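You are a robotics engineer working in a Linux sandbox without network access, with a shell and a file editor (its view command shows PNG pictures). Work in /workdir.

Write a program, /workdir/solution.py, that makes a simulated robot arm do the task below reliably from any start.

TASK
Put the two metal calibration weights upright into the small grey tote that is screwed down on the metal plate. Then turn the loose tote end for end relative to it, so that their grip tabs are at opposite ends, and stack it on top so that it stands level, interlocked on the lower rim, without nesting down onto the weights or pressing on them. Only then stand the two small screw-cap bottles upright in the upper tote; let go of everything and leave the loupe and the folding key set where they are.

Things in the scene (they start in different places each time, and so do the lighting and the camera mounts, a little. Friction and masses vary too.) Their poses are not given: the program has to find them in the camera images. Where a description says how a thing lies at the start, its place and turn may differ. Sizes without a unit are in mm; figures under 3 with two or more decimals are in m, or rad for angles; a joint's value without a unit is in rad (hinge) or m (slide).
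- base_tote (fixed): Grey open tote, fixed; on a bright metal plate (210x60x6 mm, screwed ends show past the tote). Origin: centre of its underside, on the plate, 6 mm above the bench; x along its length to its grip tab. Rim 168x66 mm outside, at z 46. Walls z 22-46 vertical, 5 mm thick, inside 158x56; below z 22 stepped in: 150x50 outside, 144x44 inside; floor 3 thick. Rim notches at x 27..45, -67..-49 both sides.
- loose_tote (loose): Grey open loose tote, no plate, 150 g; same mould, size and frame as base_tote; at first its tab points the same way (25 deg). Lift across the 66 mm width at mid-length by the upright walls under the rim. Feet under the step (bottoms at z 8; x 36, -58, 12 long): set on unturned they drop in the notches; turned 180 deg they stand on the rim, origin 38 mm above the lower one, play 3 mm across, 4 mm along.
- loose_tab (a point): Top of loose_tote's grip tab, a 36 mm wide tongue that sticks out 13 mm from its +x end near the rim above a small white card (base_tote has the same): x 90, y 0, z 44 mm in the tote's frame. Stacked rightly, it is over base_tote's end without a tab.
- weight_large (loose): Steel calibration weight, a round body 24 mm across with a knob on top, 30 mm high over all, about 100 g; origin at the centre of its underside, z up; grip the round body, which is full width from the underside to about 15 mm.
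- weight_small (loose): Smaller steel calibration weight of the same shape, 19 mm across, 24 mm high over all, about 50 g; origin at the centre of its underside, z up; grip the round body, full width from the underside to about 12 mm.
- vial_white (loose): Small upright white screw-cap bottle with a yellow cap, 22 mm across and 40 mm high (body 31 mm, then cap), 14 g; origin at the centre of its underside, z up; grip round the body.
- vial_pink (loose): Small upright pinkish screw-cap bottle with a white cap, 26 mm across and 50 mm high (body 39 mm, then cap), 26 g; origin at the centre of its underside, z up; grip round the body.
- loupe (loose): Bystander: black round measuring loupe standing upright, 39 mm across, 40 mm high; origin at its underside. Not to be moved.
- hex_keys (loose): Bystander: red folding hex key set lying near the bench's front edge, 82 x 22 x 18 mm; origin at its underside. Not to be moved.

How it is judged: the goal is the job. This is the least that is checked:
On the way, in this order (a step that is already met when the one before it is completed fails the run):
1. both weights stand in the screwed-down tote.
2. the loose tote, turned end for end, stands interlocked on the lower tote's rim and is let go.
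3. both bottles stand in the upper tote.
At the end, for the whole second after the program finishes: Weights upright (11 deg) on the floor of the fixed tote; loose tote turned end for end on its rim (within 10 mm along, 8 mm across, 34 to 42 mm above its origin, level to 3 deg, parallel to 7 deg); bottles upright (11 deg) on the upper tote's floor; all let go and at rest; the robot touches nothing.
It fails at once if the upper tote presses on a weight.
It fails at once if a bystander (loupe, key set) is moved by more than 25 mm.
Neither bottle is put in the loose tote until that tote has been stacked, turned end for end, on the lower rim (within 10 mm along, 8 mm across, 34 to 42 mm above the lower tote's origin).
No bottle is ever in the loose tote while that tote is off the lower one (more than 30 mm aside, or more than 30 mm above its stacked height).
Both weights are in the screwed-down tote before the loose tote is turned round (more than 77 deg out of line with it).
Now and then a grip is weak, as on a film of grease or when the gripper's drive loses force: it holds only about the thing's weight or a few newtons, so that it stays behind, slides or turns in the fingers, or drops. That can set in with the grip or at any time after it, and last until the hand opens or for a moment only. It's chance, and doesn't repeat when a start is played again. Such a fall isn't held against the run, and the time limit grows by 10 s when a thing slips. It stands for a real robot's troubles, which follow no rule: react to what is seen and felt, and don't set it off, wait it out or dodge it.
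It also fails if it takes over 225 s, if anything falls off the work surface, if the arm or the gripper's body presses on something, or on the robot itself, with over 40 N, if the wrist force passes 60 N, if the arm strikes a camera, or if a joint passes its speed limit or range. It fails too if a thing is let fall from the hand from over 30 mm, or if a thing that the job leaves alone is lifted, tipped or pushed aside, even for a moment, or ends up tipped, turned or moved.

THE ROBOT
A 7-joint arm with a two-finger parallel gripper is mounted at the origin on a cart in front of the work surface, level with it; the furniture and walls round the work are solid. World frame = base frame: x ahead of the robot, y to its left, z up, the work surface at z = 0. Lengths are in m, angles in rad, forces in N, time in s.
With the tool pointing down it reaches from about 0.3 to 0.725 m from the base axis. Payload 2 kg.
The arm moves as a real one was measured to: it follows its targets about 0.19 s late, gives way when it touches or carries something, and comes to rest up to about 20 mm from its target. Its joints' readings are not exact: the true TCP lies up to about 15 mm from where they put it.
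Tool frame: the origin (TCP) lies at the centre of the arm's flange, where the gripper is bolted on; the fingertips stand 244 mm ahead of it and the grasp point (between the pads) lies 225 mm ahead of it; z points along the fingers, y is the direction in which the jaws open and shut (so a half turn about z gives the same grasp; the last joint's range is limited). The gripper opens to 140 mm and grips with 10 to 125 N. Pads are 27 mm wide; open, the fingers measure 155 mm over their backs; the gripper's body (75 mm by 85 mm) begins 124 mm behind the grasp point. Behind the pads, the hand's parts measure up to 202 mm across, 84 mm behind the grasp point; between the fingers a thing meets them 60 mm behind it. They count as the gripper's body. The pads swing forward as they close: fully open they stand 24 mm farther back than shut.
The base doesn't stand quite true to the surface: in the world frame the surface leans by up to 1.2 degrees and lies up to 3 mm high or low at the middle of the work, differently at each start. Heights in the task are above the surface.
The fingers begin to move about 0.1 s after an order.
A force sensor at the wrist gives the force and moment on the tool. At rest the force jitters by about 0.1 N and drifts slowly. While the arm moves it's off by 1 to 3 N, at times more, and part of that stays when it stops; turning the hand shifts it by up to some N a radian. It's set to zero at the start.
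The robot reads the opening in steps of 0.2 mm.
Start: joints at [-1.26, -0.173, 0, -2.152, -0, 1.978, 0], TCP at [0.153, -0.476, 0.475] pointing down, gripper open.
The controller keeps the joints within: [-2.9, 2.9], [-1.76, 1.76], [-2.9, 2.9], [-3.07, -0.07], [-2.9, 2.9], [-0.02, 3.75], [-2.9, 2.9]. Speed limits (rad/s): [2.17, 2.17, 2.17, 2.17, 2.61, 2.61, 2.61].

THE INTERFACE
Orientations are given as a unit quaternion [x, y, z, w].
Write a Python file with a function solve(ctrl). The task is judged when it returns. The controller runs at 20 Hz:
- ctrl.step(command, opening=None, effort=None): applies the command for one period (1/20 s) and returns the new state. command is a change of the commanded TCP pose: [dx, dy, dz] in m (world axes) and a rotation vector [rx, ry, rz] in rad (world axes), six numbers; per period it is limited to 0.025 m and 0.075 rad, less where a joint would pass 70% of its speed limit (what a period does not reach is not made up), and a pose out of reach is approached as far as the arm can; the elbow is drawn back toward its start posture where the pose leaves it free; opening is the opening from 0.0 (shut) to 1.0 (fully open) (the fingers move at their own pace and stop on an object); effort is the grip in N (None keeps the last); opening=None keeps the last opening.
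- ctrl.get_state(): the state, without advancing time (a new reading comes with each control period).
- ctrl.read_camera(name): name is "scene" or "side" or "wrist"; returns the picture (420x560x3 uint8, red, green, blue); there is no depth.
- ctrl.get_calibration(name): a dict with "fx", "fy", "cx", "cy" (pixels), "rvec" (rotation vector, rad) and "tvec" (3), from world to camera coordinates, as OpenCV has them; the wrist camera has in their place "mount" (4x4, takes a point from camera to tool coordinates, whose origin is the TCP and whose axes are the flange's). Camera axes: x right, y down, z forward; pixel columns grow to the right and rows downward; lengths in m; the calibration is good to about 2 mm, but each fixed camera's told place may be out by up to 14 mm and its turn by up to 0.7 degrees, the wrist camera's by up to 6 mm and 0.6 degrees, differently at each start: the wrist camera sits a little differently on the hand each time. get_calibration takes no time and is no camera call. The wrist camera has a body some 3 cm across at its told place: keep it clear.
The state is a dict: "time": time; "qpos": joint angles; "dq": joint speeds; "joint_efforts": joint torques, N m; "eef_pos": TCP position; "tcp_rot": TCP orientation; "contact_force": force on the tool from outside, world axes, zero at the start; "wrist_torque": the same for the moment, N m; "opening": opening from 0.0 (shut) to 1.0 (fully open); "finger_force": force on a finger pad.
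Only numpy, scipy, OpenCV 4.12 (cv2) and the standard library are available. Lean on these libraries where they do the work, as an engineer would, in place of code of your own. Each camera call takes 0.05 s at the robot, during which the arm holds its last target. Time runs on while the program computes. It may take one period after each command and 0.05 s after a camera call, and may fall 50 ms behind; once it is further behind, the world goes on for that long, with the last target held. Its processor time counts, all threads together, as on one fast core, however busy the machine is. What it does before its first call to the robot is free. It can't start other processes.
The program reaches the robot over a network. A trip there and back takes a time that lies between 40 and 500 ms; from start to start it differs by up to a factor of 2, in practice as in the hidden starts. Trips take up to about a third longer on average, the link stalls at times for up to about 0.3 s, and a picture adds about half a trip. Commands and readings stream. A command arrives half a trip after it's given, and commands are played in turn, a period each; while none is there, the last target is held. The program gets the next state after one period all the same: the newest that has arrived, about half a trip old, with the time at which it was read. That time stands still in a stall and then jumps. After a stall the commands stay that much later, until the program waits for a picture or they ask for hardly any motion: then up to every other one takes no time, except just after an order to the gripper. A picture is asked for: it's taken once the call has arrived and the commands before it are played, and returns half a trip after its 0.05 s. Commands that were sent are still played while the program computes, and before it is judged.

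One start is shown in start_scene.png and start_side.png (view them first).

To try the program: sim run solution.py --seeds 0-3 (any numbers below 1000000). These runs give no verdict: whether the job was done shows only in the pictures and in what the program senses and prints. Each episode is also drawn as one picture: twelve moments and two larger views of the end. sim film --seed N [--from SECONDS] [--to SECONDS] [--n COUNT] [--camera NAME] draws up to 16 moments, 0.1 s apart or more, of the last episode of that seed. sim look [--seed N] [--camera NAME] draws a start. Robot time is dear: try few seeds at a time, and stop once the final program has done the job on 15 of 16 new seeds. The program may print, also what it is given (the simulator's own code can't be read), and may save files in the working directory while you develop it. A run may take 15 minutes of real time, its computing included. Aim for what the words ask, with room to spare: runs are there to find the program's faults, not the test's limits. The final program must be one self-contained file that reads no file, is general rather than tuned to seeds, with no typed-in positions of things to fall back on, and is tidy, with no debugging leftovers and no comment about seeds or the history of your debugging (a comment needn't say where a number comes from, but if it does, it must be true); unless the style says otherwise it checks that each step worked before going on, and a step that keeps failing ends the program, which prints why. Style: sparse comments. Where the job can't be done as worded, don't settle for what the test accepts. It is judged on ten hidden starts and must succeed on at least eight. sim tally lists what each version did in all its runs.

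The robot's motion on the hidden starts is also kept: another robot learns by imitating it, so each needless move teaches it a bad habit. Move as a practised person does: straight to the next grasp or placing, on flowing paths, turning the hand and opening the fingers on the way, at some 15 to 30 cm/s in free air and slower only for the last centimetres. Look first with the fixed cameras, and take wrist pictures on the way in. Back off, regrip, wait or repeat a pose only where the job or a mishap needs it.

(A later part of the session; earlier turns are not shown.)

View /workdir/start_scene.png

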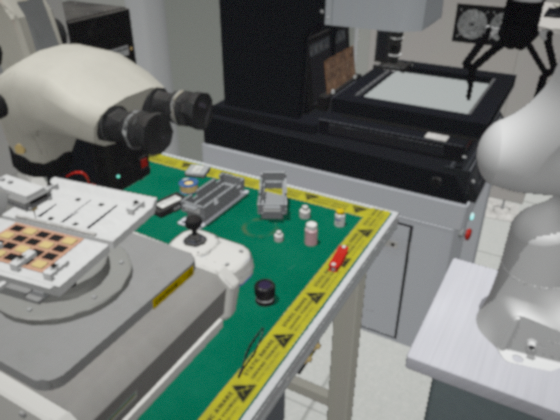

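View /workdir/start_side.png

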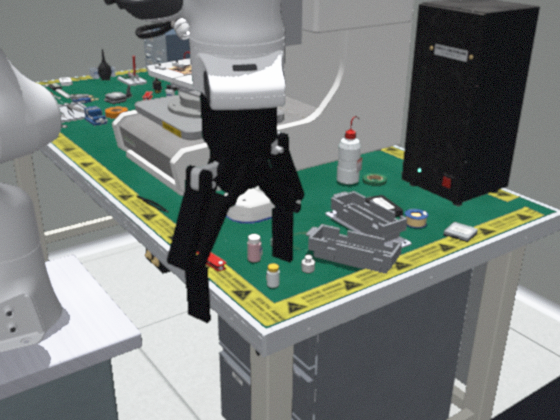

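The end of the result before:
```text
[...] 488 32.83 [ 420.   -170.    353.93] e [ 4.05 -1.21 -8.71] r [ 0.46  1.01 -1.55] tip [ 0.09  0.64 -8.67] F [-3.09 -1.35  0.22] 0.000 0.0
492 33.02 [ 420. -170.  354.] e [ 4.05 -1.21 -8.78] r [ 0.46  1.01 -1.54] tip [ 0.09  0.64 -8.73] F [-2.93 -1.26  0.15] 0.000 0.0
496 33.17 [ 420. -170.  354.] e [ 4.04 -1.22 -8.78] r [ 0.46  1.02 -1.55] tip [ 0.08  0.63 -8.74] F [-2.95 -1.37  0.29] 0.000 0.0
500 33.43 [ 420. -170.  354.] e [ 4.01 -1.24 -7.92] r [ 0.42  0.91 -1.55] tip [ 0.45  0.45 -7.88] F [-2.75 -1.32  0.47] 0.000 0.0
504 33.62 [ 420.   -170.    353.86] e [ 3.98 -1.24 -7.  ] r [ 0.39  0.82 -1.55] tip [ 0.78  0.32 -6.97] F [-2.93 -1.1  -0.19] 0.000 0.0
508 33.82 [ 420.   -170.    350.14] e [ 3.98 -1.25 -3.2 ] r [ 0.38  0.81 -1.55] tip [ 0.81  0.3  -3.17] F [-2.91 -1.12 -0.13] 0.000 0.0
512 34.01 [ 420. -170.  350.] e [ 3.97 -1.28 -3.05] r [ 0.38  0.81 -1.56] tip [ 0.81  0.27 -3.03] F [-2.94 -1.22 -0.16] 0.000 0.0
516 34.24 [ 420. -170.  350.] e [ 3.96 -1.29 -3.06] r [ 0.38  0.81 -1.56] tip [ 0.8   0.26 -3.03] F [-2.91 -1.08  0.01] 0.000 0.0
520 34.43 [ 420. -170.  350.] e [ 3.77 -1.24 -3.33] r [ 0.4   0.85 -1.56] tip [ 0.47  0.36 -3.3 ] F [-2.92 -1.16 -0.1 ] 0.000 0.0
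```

```bash
cd /workdir; cat > kin.py <<'E'
import numpy as np
from scipy.spatial.transform import Rotation as Ro
np.set_printoptions(precision=2,suppress=True,linewidth=220)
def down(y): return (Ro.from_euler('z',y)*Ro.from_euler('x',np.pi)).as_matrix()
A=[0,0,0,.0825,-.0825,0,.088];D=[.333,0,.316,0,.384,0,0];AL=np.array([0,-1,1,1,-1,1,1])*np.pi/2
Q0=np.array([-1.26,-.173,0,-2.152,0,1.978,0])
def frames(q):
    T=np.eye(4);o=[]
    for i in range(7):
        c,s,ca,sa=np.cos(q[i]),np.sin(q[i]),np.cos(AL[i]),np.sin(AL[i])
        T=T@np.array([[c,-s,0,A[i]],[s*ca,c*ca,-sa,-D[i]*sa],[s*sa,c*sa,ca,D[i]*ca],[0,0,0,1]]);o.append(T)
    return np.array(o)
def fkj(q):
    F=frames(q);T=F[-1].copy();T[:3,3]+=T[:3,2]*.107
    return T,np.r_[np.cross(F[:,:3,2],T[:3,3]-F[:,:3,3]).T,F[:,:3,2].T]
def ik(q,p,R,k):
    for it in range(3):
        T,J=fkj(q);e=np.r_[p-T[:3,3],Ro.from_matrix(R@T[:3,:3].T).as_rotvec()];P=np.linalg.pinv(J)
        q=q+P@e+(it==0)*k*(np.eye(7)-P@J)@(Q0-q)
    return q
E
cat > an2.py <<'E'
from kin import *
import pickle,glob
f=sorted(glob.glob('data/e_*'))[0]
cal,log,pics=pickle.load(open(f,'rb'))
for k in [0.01,.05,.2]:
  q=Q0.copy();QD=[]
  for p,y,s in log: q=ik(q,p,down(y),k);QD.append(q)
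  print(k)
  for i in [63,107,151,205,289,343,520]:
    s=log[i+1][2] if i in(63,107,151,205,289,343) else log[i][2]
    e=QD[i]-s['qpos'];J=fkj(s['qpos'])[1]
    K=np.diag([40,30,50,25,35,25,10])+J.T@np.diag([750]*3+[15]*3)@J
    print(i,s['qpos'],np.degrees(e),K@e)
E
python3 an2.py
```

```text
0.01
63 [-0.54 -0.29  0.21 -2.22  0.08  1.95 -0.35] [-12.07  -0.28  10.79   2.02   2.48  -2.34  -3.22] [-8.76 -2.84  8.92  4.44  1.19 -0.3  -0.76]
107 [-0.36 -0.12  0.14 -2.38  0.05  2.24 -0.26] [-20.55  -1.17  20.54  -0.24   2.29   0.77  -0.77] [-14.08  -3.19  18.18   2.22   1.41   1.08   0.08]
151 [-0.26  0.3   0.07 -1.86 -0.    2.16 -0.21] [-21.53   2.69  24.11   2.14 -10.43  -2.83   7.78] [-12.62   7.72  23.08  -2.87  -6.44  -2.36   1.5 ]
205 [-0.16  0.14 -0.06 -2.07 -0.    2.19  1.26] [-23.97  -1.31  24.64  -1.52  -2.86   0.93   3.61] [-16.92  -1.29  21.36  -1.5   -1.25   0.1    1.02]
289 [-0.26  0.14  0.05 -2.07 -0.    2.19 -1.64] [-30.27  -0.52  30.88  -1.41  -5.     0.74  -0.37] [-21.16   0.67  26.93  -2.58  -3.62  -0.28  -1.02]
343 [-0.35 -0.14 -0.03 -2.47 -0.    2.31 -0.36] [-29.13  -2.9   28.97  -1.16   6.96   0.59  -6.57] [-20.07  -7.91  25.53   4.     4.25   1.48  -1.51]
520 [-0.36 -0.15 -0.02 -2.47 -0.    2.31 -0.35] [-24.24  -1.95  24.17  -0.87   5.73   0.52  -5.89] [-16.44  -5.15  21.56   2.44   3.35   1.01  -1.46]
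0.05
63 [-0.54 -0.29  0.21 -2.22  0.08  1.95 -0.35] [-11.9   -0.26  10.64   2.01   2.43  -2.34  -3.18] [-8.63 -2.79  8.79  4.41  1.16 -0.3  -0.75]
107 [-0.36 -0.12  0.14 -2.38  0.05  2.24 -0.26] [-20.42  -1.16  20.41  -0.24   2.26   0.77  -0.75] [-13.99  -3.16  18.07   2.2    1.39   1.08   0.09]
151 [-0.26  0.3   0.07 -1.86 -0.    2.16 -0.21] [-20.4    2.49  22.85   2.13  -9.88  -2.76   7.43] [-12.02   6.67  21.82  -2.18  -6.1   -2.15   1.45]
205 [-0.16  0.14 -0.06 -2.07 -0.    2.19  1.26] [-26.18  -1.2   26.91  -1.51  -3.22   0.91   3.87] [-18.49  -0.66  23.32  -1.94  -1.47  -0.02   1.06]
289 [-0.26  0.14  0.05 -2.07 -0.    2.19 -1.64] [-31.84  -0.38  32.5   -1.4   -5.32   0.72  -0.14] [-22.24   1.34  28.36  -3.05  -3.82  -0.41  -0.98]
343 [-0.35 -0.14 -0.03 -2.47 -0.    2.31 -0.36] [-25.32  -2.57  25.18  -1.18   5.91   0.67  -5.78] [-17.45  -6.69  22.18   3.05   3.55   1.27  -1.36]
520 [-0.36 -0.15 -0.02 -2.47 -0.    2.31 -0.35] [-23.38  -1.89  23.31  -0.87   5.5    0.53  -5.72] [-15.84  -4.92  20.81   2.26   3.2    0.97  -1.43]
0.2
63 [-0.54 -0.29  0.21 -2.22  0.08  1.95 -0.35] [-11.99  -0.27  10.72   2.01   2.46  -2.34  -3.2 ] [-8.7  -2.81  8.86  4.42  1.18 -0.3  -0.75]
107 [-0.36 -0.12  0.14 -2.38  0.05  2.24 -0.26] [-20.44  -1.16  20.44  -0.24   2.27   0.77  -0.76] [-14.    -3.17  18.09   2.2    1.4    1.08   0.09]
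151 [-0.26  0.3   0.07 -1.86 -0.    2.16 -0.21] [-19.82   2.39  22.19   2.12  -9.61  -2.73   7.25] [-11.7    6.16  21.17  -1.84  -5.93  -2.04   1.43]
205 [-0.16  0.14 -0.06 -2.07 -0.    2.19  1.26] [-27.23  -1.15  27.98  -1.51  -3.39   0.9    3.99] [-19.22  -0.34  24.25  -2.16  -1.58  -0.08   1.08]
289 [-0.26  0.14  0.05 -2.07 -0.    2.19 -1.64] [-31.89  -0.37  32.55  -1.4   -5.33   0.72  -0.13] [-22.27   1.36  28.4   -3.06  -3.83  -0.41  -0.98]
343 [-0.35 -0.14 -0.03 -2.47 -0.    2.31 -0.36] [-23.86  -2.46  23.71  -1.19   5.51   0.7   -5.48] [-16.44  -6.28  20.89   2.73   3.29   1.2   -1.31]
520 [-0.36 -0.15 -0.02 -2.47 -0.    2.31 -0.35] [-23.4   -1.89  23.33  -0.87   5.51   0.53  -5.73] [-15.86  -4.93  20.82   2.27   3.2    0.97  -1.43]
```

```bash
cd /workdir; sed -i 's/def ik(q,p,R,k):/def ik(q,p,R,k,W=np.array([0,0,1,0,0,0,0])):/; s/@(Q0-q)$/@(W*(Q0-q))/' kin.py; python3 an2.py; python3 -c "
from kin import *
import pickle,glob
cal,log,pics=pickle.load(open(sorted(glob.glob('data/e_*'))[0],'rb'))
for i in range(0,345,6): print(i,np.degrees(log[i][2]['qpos']),log[i][2]['joint_efforts'])"
```

```text
0.01
63 [-0.54 -0.29  0.21 -2.22  0.08  1.95 -0.35] [-8.61  0.11  7.7   1.99  1.45 -2.23 -2.37] [-6.25 -2.04  6.35  3.94  0.57 -0.34 -0.62]
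107 [-0.36 -0.12  0.14 -2.38  0.05  2.24 -0.26] [-12.53  -0.68  12.62  -0.26   0.78   0.85   0.36] [-8.49 -1.77 11.28  1.19  0.45  0.85  0.29]
151 [-0.26  0.3   0.07 -1.86 -0.    2.16 -0.21] [-11.53   1.3   12.95   2.02  -5.92  -2.36   4.88] [-6.9   0.74 12.31  1.7  -3.64 -0.95  1.06]
205 [-0.16  0.14 -0.06 -2.07 -0.    2.19  1.26] [-9.56 -1.73  9.89 -1.53 -0.71  0.98  2.1 ] [-6.63 -3.89  8.69  0.33  0.    0.59  0.74]
289 [-0.26  0.14  0.05 -2.07 -0.    2.19 -1.64] [-8.16 -1.65  8.19 -1.45 -1.33  0.89 -2.95] [-5.53 -4.31  7.34  0.79 -1.43  0.65 -1.48]
343 [-0.35 -0.14 -0.03 -2.47 -0.    2.31 -0.36] [-7.02 -1.75  6.9  -1.23  1.39  0.86 -2.39] [-4.83 -3.55  6.09  0.59  0.64  0.71 -0.75]
520 [-0.36 -0.15 -0.02 -2.47 -0.    2.31 -0.35] [-3.57 -1.15  3.53 -0.92  0.69  0.71 -2.11] [-2.15 -2.11  3.42  0.05  0.14  0.46 -0.78]
0.05
63 [-0.54 -0.29  0.21 -2.22  0.08  1.95 -0.35] [ 1.59  0.89 -1.48  1.94 -1.41 -2.01 -0.02] [ 1.04 -1.14 -1.45  3.51 -1.14 -0.34 -0.22]
107 [-0.36 -0.12  0.14 -2.38  0.05  2.24 -0.26] [ 2.67 -0.22 -2.4  -0.28 -1.74  0.92  2.25] [ 2.08 -0.9  -1.85  0.61 -1.12  0.73  0.62]
151 [-0.26  0.3   0.07 -1.86 -0.    2.16 -0.21] [ 1.99  0.59 -1.94  1.96 -0.5  -2.13  1.37] [ 1.67 -1.94 -1.47  3.4  -0.33 -0.39  0.49]
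205 [-0.16  0.14 -0.06 -2.07 -0.    2.19  1.26] [-0.46 -1.76  0.59 -1.53  0.56  0.98  1.2 ] [-0.09 -4.39  0.73  0.71  0.73  0.68  0.58]
289 [-0.26  0.14  0.05 -2.07 -0.    2.19 -1.64] [ 0.41 -1.76 -0.58 -1.45 -0.12  0.91 -3.81] [ 0.62 -4.61 -0.16  0.97 -0.73  0.71 -1.64]
343 [-0.35 -0.14 -0.03 -2.47 -0.    2.31 -0.36] [-0.94 -1.71  0.84 -1.23 -0.02  0.87 -1.34] [-0.64 -3.34  0.76  0.42 -0.26  0.67 -0.56]
520 [-0.36 -0.15 -0.02 -2.47 -0.    2.31 -0.35] [-1.34 -1.14  1.31 -0.92  0.18  0.71 -1.73] [-0.61 -2.06  1.47  0.01 -0.18  0.45 -0.71]
0.2
63 [-0.54 -0.29  0.21 -2.22  0.08  1.95 -0.35] [ 12.26   1.19 -11.14   1.92  -4.23  -1.93   2.3 ] [ 8.66 -2.18 -9.8   4.49 -2.79 -0.13  0.15]
107 [-0.36 -0.12  0.14 -2.38  0.05  2.24 -0.26] [ 8.32 -0.19 -7.98 -0.28 -2.63  0.92  2.92] [ 6.02 -1.07 -6.73  0.77 -1.67  0.78  0.74]
151 [-0.26  0.3   0.07 -1.86 -0.    2.16 -0.21] [ 3.92  0.58 -4.06  1.96  0.25 -2.13  0.89] [ 2.91 -1.78 -3.41  3.29  0.13 -0.42  0.42]
205 [-0.16  0.14 -0.06 -2.07 -0.    2.19  1.26] [-2.89 -1.77  3.08 -1.53  0.22  0.99  1.44] [-1.84 -4.33  2.86  0.66  0.53  0.67  0.62]
289 [-0.26  0.14  0.05 -2.07 -0.    2.19 -1.64] [ 2.49 -1.77 -2.7  -1.45  0.17  0.91 -4.01] [ 2.11 -4.57 -1.97  0.93 -0.57  0.7  -1.68]
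343 [-0.35 -0.14 -0.03 -2.47 -0.    2.31 -0.36] [-1.74 -1.71  1.63 -1.23  0.16  0.87 -1.47] [-1.19 -3.35  1.45  0.43 -0.14  0.67 -0.58]
520 [-0.36 -0.15 -0.02 -2.47 -0.    2.31 -0.35] [-1.38 -1.14  1.35 -0.92  0.18  0.71 -1.74] [-0.64 -2.06  1.51  0.01 -0.17  0.45 -0.71]
0 [ -72.19   -9.77    0.   -123.33   -0.    113.36   -0.  ] [ -0.09 -25.93  -0.3   24.26   0.64   2.67  -0.06]
6 [ -72.19   -9.77    0.   -123.33   -0.    113.35    0.  ] [ -0.1  -25.94  -0.29  24.24   0.64   2.66  -0.06]
12 [ -72.19   -9.77    0.   -123.33    0.    113.35    0.  ] [  0.04 -25.99  -0.14  24.21   0.64   2.66  -0.08]
18 [ -71.98   -9.77    0.01 -123.39    0.    113.36   -0.  ] [  1.36 -27.24   1.6   23.9    0.75   2.51  -0.54]
24 [ -69.47  -11.22    1.61 -125.21    0.    113.36   -1.87] [  1.31 -28.1    1.32  24.06   1.36   2.09  -0.52]
30 [ -65.51  -15.05    4.19 -128.54    0.82  113.28   -5.02] [  0.91 -24.86   0.38  24.01   1.34   1.73  -0.5 ]
36 [ -56.96  -20.41    9.04 -132.33    2.95  112.21   -9.84] [ -2.54 -19.89  -4.39  23.85   1.2    1.82  -0.52]
42 [ -50.93  -21.69   11.8  -132.88    4.34  111.82  -13.75] [  0.84 -19.73  -1.42  25.29   1.32   1.91  -0.43]
48 [ -42.82  -21.55   15.42 -132.02    5.08  111.82  -16.85] [ -0.97 -16.91  -3.92  25.92   1.25   1.94  -0.47]
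54 [ -37.67  -19.38   16.52 -129.38    5.08  111.82  -19.02] [ -0.52 -18.63  -3.43  25.82   0.68   1.87  -0.49]
60 [ -35.46  -17.49   16.5  -127.73    5.08  111.82  -19.82] [ -0.02 -20.25  -4.32  26.02   0.13   1.78  -0.51]
66 [ -30.8   -16.87   12.29 -127.41    4.56  111.74  -19.85] [  0.41 -20.89  -3.08  26.08  -0.31   1.84  -0.32]
72 [ -30.8   -16.87   12.29 -127.41    4.56  111.74  -19.85] [  0.41 -20.91  -3.08  26.09  -0.31   1.85  -0.31]
78 [ -30.38  -16.83   11.91 -127.41    4.44  111.74  -19.85] [  0.48 -20.75  -2.91  25.65  -0.32   1.99  -0.18]
84 [ -29.35  -16.18   11.28 -127.42    4.28  111.74  -19.85] [  0.56 -20.54  -2.55  23.48  -0.33   3.02   0.21]
90 [ -27.49  -13.8    11.12 -130.06    4.18  115.92  -19.32] [  0.57 -22.    -2.    23.48  -0.34   3.18   0.51]
96 [ -25.16  -10.23   11.12 -134.07    3.7   123.21  -17.13] [  0.2  -24.61  -1.62  23.64  -0.35   3.25   0.51]
102 [ -23.94   -7.9    11.12 -135.67    3.29  126.96  -15.82] [  0.12 -25.95  -1.93  23.22  -0.38   3.24   0.51]
108 [ -20.55   -6.83    8.2  -136.09    2.66  128.43  -14.95] [  0.35 -25.89  -1.45  22.47  -0.45   3.15   0.51]
114 [ -20.53   -6.83    8.19 -136.09    2.66  128.43  -14.95] [  0.37 -25.87  -1.41  22.44  -0.44   3.16   0.55]
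120 [ -20.47   -6.83    8.12 -136.09    2.65  128.44  -14.94] [  0.44 -25.85  -1.47  22.52  -0.4    3.18   0.54]
126 [ -19.89   -6.68    7.61 -136.03    2.41  128.74  -14.72] [  0.4  -25.07  -1.35  24.67  -0.44   3.24   0.5 ]
132 [ -18.96   -2.31    7.13 -130.81    1.47  128.8   -13.68] [  0.26 -27.49  -1.07  24.46  -0.42   2.5    0.53]
138 [ -18.14    4.37    6.74 -122.99    0.62  128.57  -12.77] [  0.28 -32.77  -0.48  24.54  -0.41   1.75   0.54]
144 [ -16.95   12.78    6.03 -112.06   -0.15  125.89  -11.98] [  0.21 -38.57   0.18  24.4   -0.39   1.74   0.51]
150 [ -16.1    16.66    5.34 -106.84   -0.26  124.3   -11.84] [  0.23 -41.05   0.41  24.94  -0.32   1.79   0.56]
156 [ -14.89   16.94    4.07 -106.29   -0.26  123.97  -11.84] [  0.23 -40.75   0.18  25.07  -0.04   1.82   0.5 ]
162 [ -14.89   16.94    4.07 -106.29   -0.26  123.98  -11.84] [  0.21 -40.75   0.15  25.1   -0.02   1.82   0.49]
168 [ -14.7    16.94    3.85 -106.28   -0.26  123.97  -11.52] [  0.28 -40.87   0.14  24.91   0.16   1.81   0.57]
174 [ -13.77   16.94    2.74 -106.29   -0.26  123.93   -4.83] [  0.36 -41.93   0.05  23.17   0.55   1.85   0.54]
180 [ -12.3    16.57    0.94 -107.21   -0.26  123.93   10.23] [  0.44 -43.88  -0.14  23.13   1.05   2.37   0.47]
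186 [ -10.48   13.68   -1.36 -111.04   -0.24  123.93   34.28] [  0.37 -41.3   -0.55  22.92   1.27   3.08   0.41]
192 [  -9.43   10.72   -2.79 -114.85   -0.18  124.37   54.7 ] [  0.38 -39.16  -0.79  22.84   1.24   3.19   0.41]
198 [  -9.16    8.77   -3.3  -117.52   -0.19  125.04   67.87] [  0.3  -38.    -0.92  22.83   1.24   3.16   0.47]
204 [  -9.16    8.14   -3.34 -118.37   -0.19  125.27   71.56] [ -0.07 -37.6   -0.82  22.71   1.25   3.17   0.47]
210 [  -9.16    8.07   -3.34 -118.49   -0.19  125.35   72.17] [ -0.72 -37.73  -0.11  22.69   1.18   3.18   0.54]
216 [  -9.16    8.07   -3.34 -118.49   -0.18  125.34   72.17] [ -0.71 -37.68  -0.11  22.65   1.19   3.18   0.56]
222 [  -9.16    8.07   -3.34 -118.49   -0.18  125.35   72.17] [ -0.66 -37.72   0.54  22.65   0.97   3.2    0.07]
228 [  -9.16    8.07   -3.18 -118.49   -0.19  125.35   70.68] [ -1.18 -37.75   0.53  22.67   0.73   3.19  -0.56]
234 [  -9.24    8.07   -2.94 -118.49   -0.18  125.36   62.73] [ -1.84 -37.71   0.46  22.65   0.7    3.18  -0.53]
240 [ -10.08    8.07   -2.1  -118.49   -0.19  125.39   46.6 ] [ -1.72 -37.71   0.58  22.62   0.63   3.18  -0.51]
246 [ -11.07    8.07   -1.11 -118.49   -0.19  125.41   26.52] [ -1.76 -37.7    0.64  22.65   0.57   3.14  -0.5 ]
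252 [ -12.31    8.07    0.15 -118.49   -0.18  125.42   -1.55] [ -1.79 -37.69   0.74  22.64   0.47   3.12  -0.46]
258 [ -13.22    8.07    1.09 -118.49   -0.19  125.42  -24.76] [ -1.84 -37.66   0.75  22.66   0.37   3.15  -0.48]
264 [ -13.86    8.07    1.74 -118.51   -0.19  125.42  -42.8 ] [ -1.78 -37.63   0.85  22.66   0.34   3.12  -0.42]
270 [ -14.67    8.07    2.56 -118.54   -0.19  125.42  -69.74] [ -1.67 -37.63   0.98  22.66   0.26   3.1   -0.43]
276 [ -14.91    8.07    2.81 -118.56   -0.18  125.42  -84.54] [ -1.69 -37.6    1.06  22.71   0.18   3.09  -0.44]
282 [ -14.92    8.07    2.82 -118.57   -0.19  125.42  -91.14] [ -1.47 -37.61   0.99  22.72   0.16   3.07  -0.5 ]
288 [ -14.92    8.07    2.82 -118.57   -0.18  125.42  -93.97] [ -1.13 -37.61   0.73  22.73   0.19   3.07  -0.53]
294 [ -14.92    8.07    2.82 -118.57   -0.18  125.42  -94.23] [ -0.54 -37.63  -0.02  22.73   0.27   3.09  -0.57]
300 [ -14.92    8.07    2.82 -118.57   -0.19  125.42  -94.23] [ -0.56 -37.61  -0.01  22.69   0.26   3.06  -0.53]
306 [ -14.91    8.07    2.82 -118.59   -0.18  125.42  -94.23] [ -0.73 -37.7   -0.52  22.61   0.31   3.09  -0.27]
312 [ -14.91    7.2     2.02 -120.03   -0.18  125.74  -90.56] [ -0.76 -37.41  -0.67  22.4    0.78   3.21   0.56]
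318 [ -14.92    5.44    1.09 -122.68   -0.19  126.58  -82.5 ] [ -1.19 -36.12  -1.05  22.15   0.88   3.19   0.61]
324 [ -15.26    1.59   -0.73 -128.52   -0.18  128.45  -62.36] [ -1.64 -33.55  -0.74  22.13   0.69   3.22   0.46]
330 [ -17.1    -2.69   -1.58 -134.53   -0.18  130.17  -42.73] [ -1.16 -30.24  -0.48  21.99   0.58   3.21   0.45]
336 [ -19.24   -6.3    -1.72 -139.33   -0.19  131.47  -27.2 ] [ -1.13 -27.58  -0.38  21.88   0.57   3.22   0.44]
342 [ -20.11   -7.83   -1.72 -141.24   -0.19  131.99  -21.36] [ -1.26 -26.58  -0.3   21.71   0.65   3.17   0.49]
```

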